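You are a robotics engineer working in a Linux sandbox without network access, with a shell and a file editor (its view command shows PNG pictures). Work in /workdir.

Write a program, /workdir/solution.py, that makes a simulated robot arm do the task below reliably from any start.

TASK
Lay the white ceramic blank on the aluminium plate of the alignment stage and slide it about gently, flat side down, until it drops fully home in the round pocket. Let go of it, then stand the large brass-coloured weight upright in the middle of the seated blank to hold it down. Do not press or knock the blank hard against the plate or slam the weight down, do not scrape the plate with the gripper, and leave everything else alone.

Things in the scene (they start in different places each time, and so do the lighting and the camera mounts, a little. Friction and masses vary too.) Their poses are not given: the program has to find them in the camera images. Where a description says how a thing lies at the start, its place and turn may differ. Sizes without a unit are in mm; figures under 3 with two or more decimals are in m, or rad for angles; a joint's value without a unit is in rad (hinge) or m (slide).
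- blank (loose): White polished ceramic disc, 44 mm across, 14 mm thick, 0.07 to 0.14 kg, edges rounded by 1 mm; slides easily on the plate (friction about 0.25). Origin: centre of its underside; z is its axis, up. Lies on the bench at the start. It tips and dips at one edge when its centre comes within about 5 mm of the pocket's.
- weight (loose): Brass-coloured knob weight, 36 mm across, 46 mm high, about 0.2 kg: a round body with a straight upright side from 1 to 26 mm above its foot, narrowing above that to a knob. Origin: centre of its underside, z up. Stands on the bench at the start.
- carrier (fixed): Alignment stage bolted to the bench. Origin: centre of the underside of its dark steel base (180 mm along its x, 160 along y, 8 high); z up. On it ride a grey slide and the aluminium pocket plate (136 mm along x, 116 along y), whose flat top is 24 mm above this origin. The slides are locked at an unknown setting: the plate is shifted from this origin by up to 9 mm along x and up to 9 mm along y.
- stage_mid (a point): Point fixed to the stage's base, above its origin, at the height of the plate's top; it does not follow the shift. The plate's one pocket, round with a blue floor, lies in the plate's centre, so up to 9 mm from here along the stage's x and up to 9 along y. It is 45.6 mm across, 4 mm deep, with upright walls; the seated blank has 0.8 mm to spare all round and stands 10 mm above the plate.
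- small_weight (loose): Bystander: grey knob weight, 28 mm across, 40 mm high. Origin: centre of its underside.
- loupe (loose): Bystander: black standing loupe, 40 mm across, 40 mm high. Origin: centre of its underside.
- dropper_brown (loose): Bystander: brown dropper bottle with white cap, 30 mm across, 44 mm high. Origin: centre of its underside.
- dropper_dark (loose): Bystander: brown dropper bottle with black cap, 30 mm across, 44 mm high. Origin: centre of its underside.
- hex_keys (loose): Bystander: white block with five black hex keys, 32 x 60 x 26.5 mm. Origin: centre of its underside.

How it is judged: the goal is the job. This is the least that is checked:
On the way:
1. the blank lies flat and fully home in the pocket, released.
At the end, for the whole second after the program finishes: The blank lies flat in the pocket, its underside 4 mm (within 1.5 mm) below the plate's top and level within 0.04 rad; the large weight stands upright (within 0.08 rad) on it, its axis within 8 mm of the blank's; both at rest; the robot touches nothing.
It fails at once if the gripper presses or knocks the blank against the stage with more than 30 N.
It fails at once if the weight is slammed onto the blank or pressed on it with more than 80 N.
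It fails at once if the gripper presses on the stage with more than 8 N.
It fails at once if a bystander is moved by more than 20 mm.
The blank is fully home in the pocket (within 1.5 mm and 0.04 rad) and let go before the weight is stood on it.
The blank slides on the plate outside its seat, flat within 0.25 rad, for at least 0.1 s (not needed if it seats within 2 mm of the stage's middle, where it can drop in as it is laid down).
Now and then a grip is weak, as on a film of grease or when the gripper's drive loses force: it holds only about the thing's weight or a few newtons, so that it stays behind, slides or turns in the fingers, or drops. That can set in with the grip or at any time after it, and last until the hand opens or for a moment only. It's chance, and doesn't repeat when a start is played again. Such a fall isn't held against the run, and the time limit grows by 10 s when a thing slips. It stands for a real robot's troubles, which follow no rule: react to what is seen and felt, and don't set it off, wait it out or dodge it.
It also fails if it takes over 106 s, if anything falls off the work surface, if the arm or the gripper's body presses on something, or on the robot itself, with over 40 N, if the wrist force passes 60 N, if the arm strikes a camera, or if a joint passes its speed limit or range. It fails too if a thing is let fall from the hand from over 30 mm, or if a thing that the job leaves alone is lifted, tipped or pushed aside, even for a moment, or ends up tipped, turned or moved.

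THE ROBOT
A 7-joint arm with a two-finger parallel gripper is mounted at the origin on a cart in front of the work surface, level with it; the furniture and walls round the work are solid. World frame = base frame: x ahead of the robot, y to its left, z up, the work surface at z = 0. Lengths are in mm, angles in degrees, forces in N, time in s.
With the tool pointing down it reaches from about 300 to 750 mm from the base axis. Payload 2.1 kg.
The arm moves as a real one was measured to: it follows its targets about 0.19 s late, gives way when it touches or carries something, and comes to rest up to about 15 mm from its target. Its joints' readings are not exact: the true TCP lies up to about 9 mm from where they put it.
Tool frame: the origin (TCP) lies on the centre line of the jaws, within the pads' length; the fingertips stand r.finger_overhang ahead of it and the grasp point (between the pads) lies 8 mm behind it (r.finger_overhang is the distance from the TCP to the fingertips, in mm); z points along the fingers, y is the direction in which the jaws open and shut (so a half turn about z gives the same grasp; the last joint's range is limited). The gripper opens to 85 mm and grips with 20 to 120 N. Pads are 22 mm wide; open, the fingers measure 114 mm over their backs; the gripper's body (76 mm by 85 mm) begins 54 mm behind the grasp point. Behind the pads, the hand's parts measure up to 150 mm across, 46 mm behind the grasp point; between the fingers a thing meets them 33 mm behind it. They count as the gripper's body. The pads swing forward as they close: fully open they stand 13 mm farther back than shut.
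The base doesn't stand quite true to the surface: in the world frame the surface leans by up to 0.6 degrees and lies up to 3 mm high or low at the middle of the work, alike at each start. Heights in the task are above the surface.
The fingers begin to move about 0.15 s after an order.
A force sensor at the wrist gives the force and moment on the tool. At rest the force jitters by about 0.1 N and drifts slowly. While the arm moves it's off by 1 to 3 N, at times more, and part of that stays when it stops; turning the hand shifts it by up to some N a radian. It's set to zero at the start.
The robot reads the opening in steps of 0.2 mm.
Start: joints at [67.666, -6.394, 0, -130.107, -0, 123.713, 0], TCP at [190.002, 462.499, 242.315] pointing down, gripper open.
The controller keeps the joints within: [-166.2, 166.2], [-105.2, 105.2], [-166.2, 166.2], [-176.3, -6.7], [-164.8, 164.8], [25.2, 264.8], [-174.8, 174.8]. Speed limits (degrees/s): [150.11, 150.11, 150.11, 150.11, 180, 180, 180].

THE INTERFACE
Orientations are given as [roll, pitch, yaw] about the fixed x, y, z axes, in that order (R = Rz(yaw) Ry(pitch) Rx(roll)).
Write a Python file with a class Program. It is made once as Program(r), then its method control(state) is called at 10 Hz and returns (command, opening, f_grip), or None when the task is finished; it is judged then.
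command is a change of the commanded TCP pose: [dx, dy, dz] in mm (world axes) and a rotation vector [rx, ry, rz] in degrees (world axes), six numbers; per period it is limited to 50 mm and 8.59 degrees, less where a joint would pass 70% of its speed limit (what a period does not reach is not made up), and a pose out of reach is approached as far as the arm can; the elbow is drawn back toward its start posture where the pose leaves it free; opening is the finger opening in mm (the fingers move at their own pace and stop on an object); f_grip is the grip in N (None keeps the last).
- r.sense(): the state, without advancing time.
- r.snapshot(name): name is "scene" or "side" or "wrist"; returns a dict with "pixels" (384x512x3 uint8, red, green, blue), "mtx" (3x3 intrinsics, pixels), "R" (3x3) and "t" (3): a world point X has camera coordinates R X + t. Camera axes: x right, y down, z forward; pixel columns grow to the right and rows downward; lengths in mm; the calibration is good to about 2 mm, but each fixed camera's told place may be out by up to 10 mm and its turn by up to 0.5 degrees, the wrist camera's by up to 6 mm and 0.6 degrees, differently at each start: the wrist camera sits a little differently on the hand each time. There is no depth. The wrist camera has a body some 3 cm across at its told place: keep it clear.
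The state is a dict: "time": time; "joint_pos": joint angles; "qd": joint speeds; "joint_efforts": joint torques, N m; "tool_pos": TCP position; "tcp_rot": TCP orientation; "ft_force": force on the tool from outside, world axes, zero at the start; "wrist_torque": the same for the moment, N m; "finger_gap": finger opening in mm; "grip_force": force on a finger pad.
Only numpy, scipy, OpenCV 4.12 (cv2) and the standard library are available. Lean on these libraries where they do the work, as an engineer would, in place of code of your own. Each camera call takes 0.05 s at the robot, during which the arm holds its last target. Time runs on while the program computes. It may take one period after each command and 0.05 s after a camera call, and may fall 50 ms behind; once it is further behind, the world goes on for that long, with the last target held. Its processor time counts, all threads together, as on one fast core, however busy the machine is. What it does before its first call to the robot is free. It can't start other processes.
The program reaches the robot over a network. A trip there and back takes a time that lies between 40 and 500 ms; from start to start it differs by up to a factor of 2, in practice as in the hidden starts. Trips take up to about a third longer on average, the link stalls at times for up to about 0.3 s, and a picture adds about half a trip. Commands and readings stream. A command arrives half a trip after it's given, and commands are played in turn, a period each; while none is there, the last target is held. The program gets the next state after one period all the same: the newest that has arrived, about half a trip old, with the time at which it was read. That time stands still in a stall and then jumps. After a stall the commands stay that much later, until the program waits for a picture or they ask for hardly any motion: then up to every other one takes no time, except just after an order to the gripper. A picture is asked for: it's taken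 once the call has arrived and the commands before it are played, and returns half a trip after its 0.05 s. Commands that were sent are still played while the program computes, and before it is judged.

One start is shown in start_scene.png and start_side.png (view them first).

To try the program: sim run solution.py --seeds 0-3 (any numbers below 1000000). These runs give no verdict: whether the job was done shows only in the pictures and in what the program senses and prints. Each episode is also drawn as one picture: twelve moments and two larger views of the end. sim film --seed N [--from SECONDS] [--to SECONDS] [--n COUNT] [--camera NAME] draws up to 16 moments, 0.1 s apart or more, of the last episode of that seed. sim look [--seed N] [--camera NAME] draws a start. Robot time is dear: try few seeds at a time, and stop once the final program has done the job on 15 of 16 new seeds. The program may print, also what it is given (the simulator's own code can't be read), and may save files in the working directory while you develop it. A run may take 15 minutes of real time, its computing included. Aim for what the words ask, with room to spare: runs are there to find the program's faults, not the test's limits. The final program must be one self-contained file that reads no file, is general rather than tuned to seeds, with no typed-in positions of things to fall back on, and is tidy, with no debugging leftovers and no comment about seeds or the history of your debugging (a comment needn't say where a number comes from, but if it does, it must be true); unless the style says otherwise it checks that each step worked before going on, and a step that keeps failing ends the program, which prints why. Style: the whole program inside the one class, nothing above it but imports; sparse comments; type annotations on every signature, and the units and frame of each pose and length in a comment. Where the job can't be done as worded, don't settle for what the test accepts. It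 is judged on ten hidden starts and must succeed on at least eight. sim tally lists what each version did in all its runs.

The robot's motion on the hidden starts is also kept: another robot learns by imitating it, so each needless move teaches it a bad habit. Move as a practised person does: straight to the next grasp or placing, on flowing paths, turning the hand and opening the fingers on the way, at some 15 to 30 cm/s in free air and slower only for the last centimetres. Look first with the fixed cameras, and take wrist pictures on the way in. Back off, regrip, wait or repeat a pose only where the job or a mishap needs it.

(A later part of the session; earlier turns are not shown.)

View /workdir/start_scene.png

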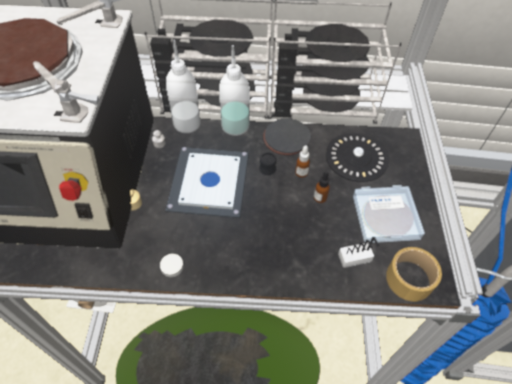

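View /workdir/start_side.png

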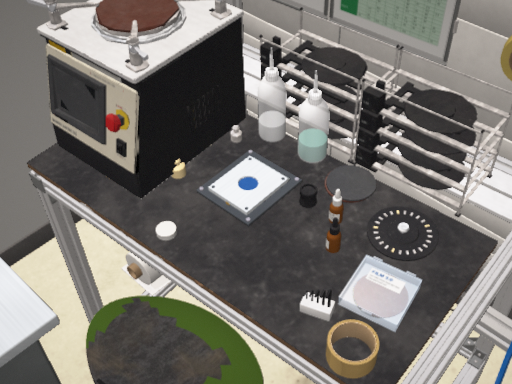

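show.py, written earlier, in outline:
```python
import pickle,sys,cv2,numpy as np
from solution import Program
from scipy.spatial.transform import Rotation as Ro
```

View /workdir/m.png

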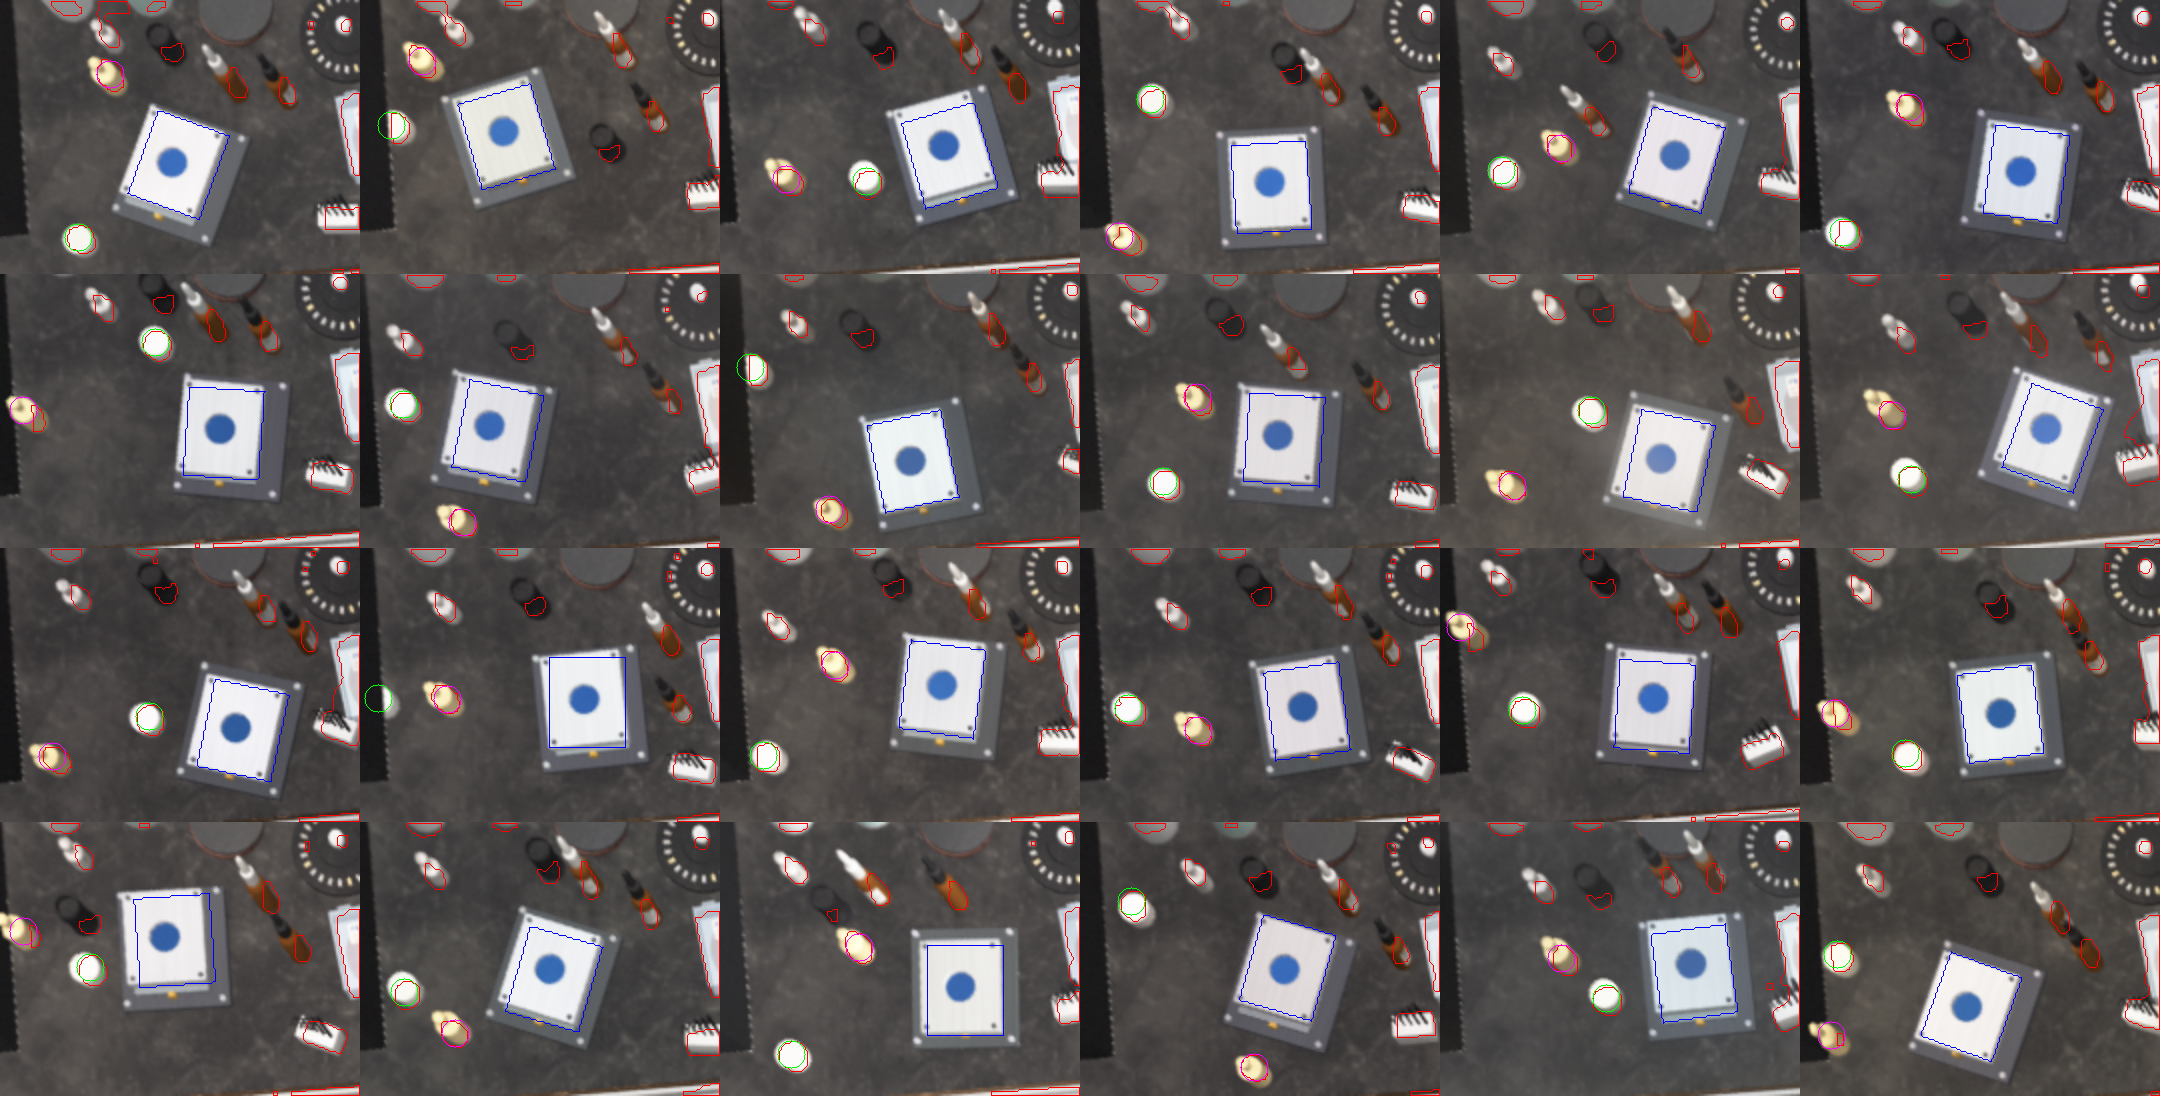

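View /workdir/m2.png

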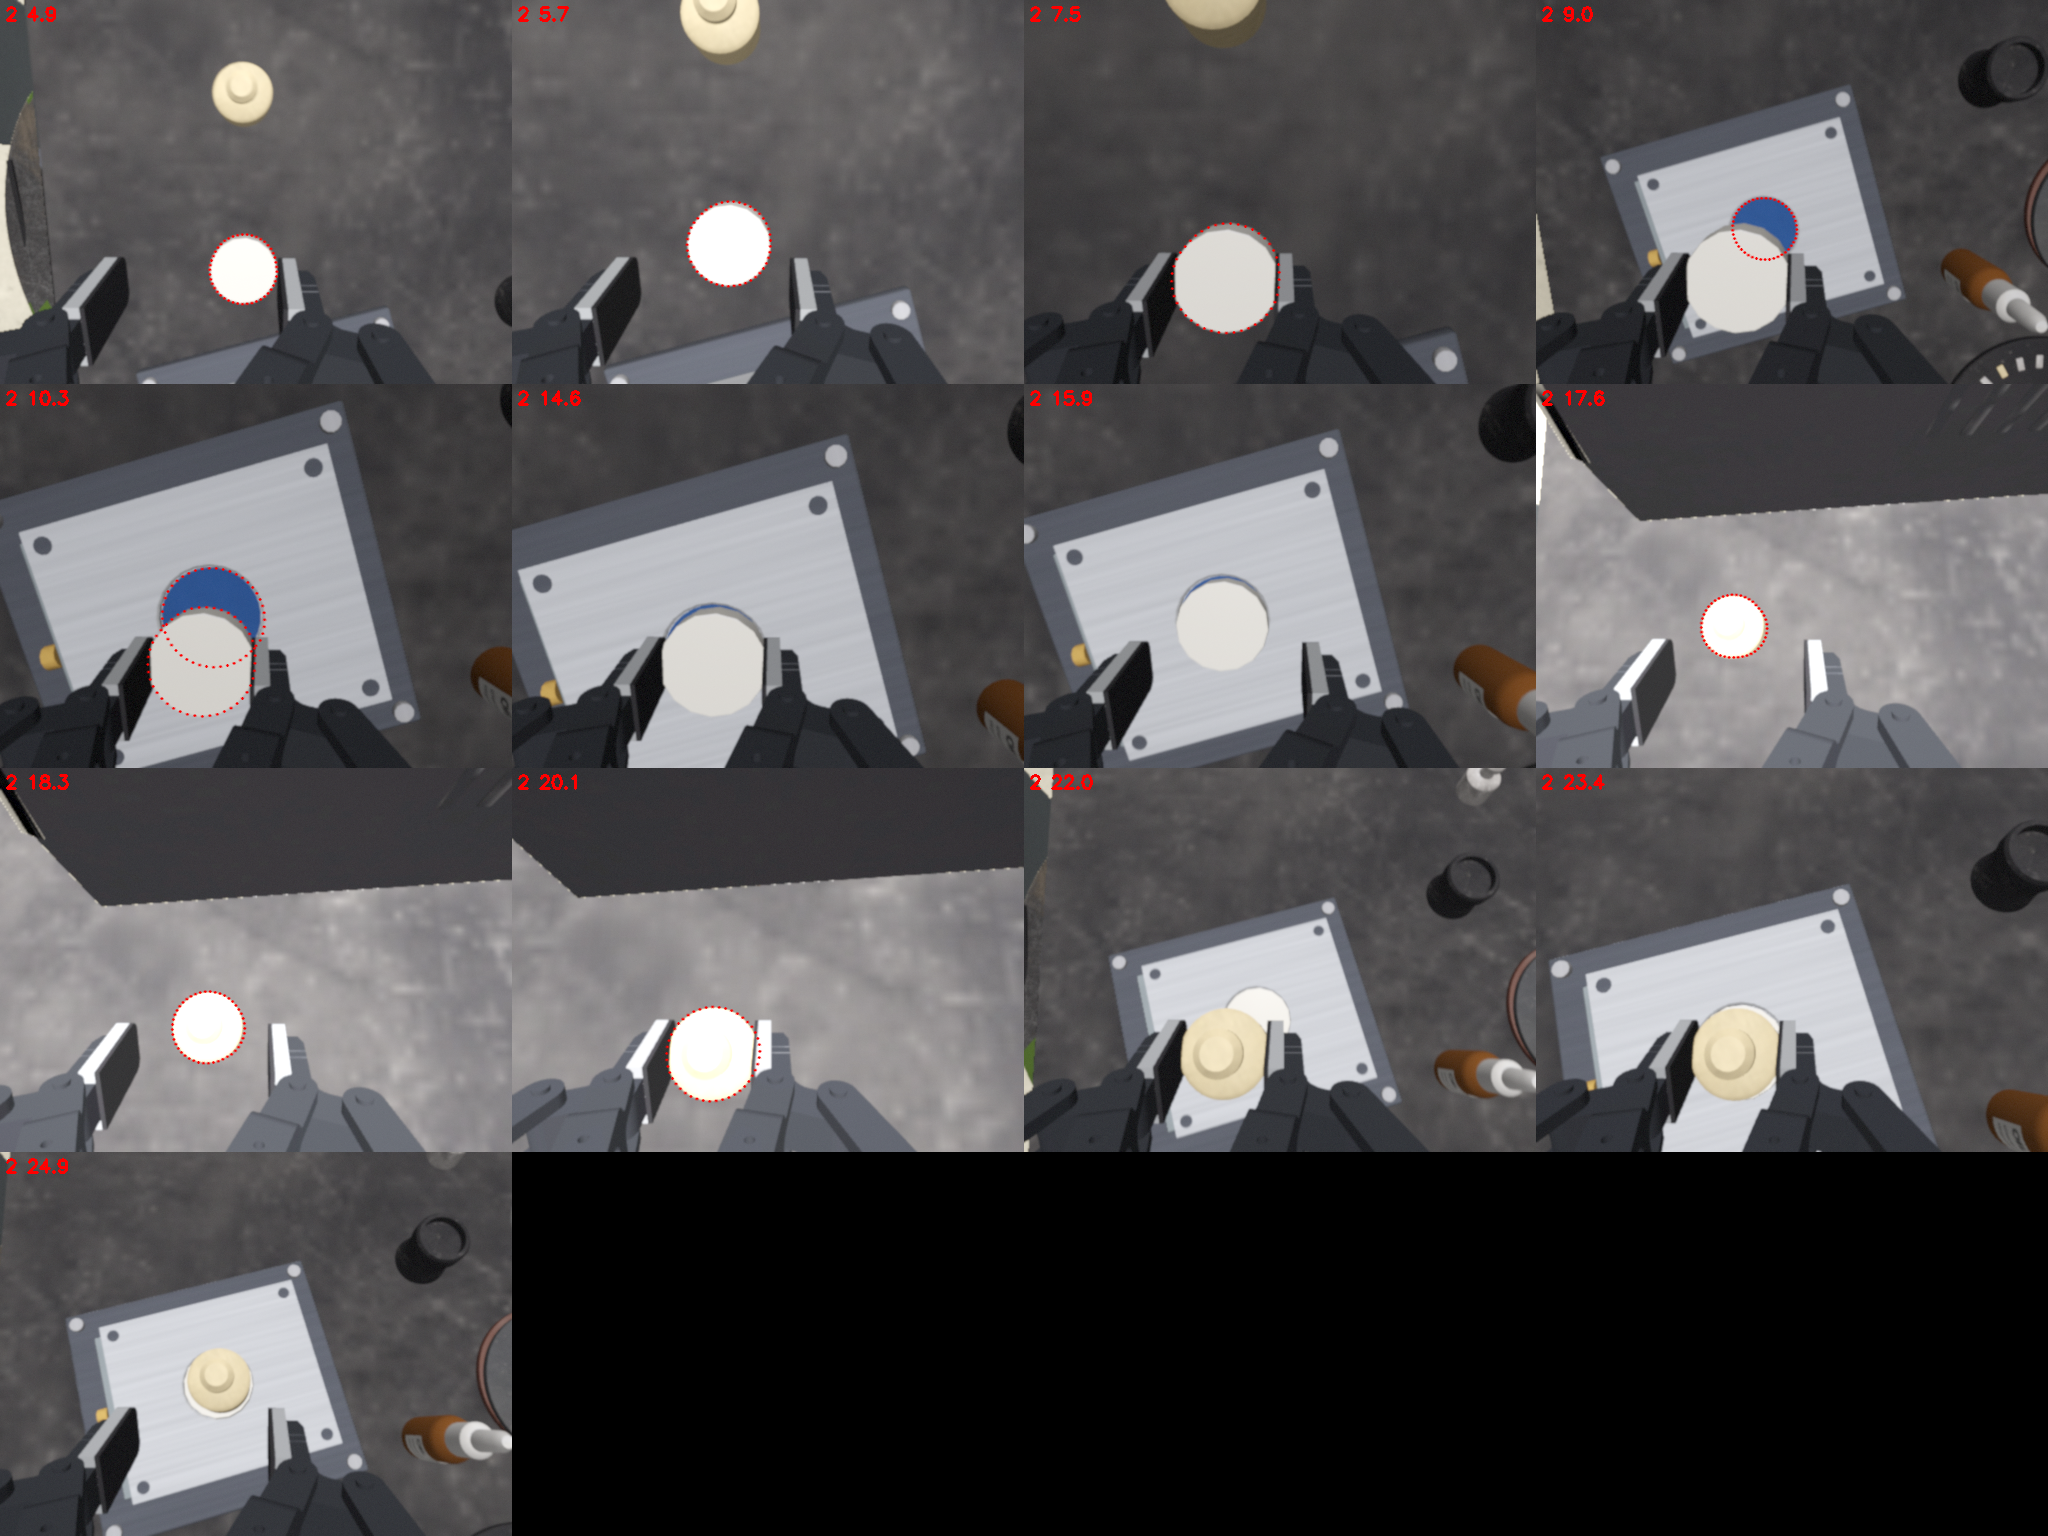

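```bash
cd /workdir; cat > rect.py <<'E'
from show import *
P=[x[2] for x in load(2) if x[0]=='pic' and 'hand' in x[2]]
o=[]
for k in (3,4,6,10):
    v=P[k];A=np.array([[.2,0,551.6-100],[0,-.2,-365.6+100],[0,0,24],[0,0,1]])
    H=v['mtx']@np.c_[v['R'],-v['R']@v['eye']]@A
    im=cv2.warpPerspective(v['pixels'][...,::-1].copy(),H,(1000,1000),flags=cv2.WARP_INVERSE_MAP|cv2.INTER_CUBIC);o.append(im)
    cv2.circle(im,(500,500),114,(0,0,255))
    g=im[...,2];n,l,st,c=cv2.connectedComponentsWithStats((g<140).astype('u1'))
    print(k,[((c[i]-500)/5).round(1).tolist()+[round((st[i,4]/3.14)**.5/5,1)] for i in range(n) if 600<st[i,4]<1600])
cv2.imwrite('m.png',np.vstack([np.hstack(o[:2]),np.hstack(o[2:])]))
E
python3 rect.py
```

View /workdir/m.png

```text
3 [[43.6, -62.4, np.float64(3.7)], [-71.6, -30.2, np.float64(3.8)], [70.6, 33.6, np.float64(3.7)], [-45.1, 66.8, np.float64(3.7)]]
4 [[42.9, -64.5, np.float64(3.9)], [-71.8, -32.4, np.float64(4.0)], [69.9, 30.7, np.float64(4.0)]]
6 [[43.5, -64.2, np.float64(3.7)], [-71.7, -32.0, np.float64(3.8)], [-1.3, -19.5, np.float64(4.3)], [70.6, 31.6, np.float64(3.8)], [-45.2, 64.9, np.float64(3.8)]]
10 [[42.0, -60.7, np.float64(3.2)], [-72.2, -30.0, np.float64(3.3)], [68.2, 33.8, np.float64(3.3)], [-46.2, 65.6, np.float64(3.4)]]
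```

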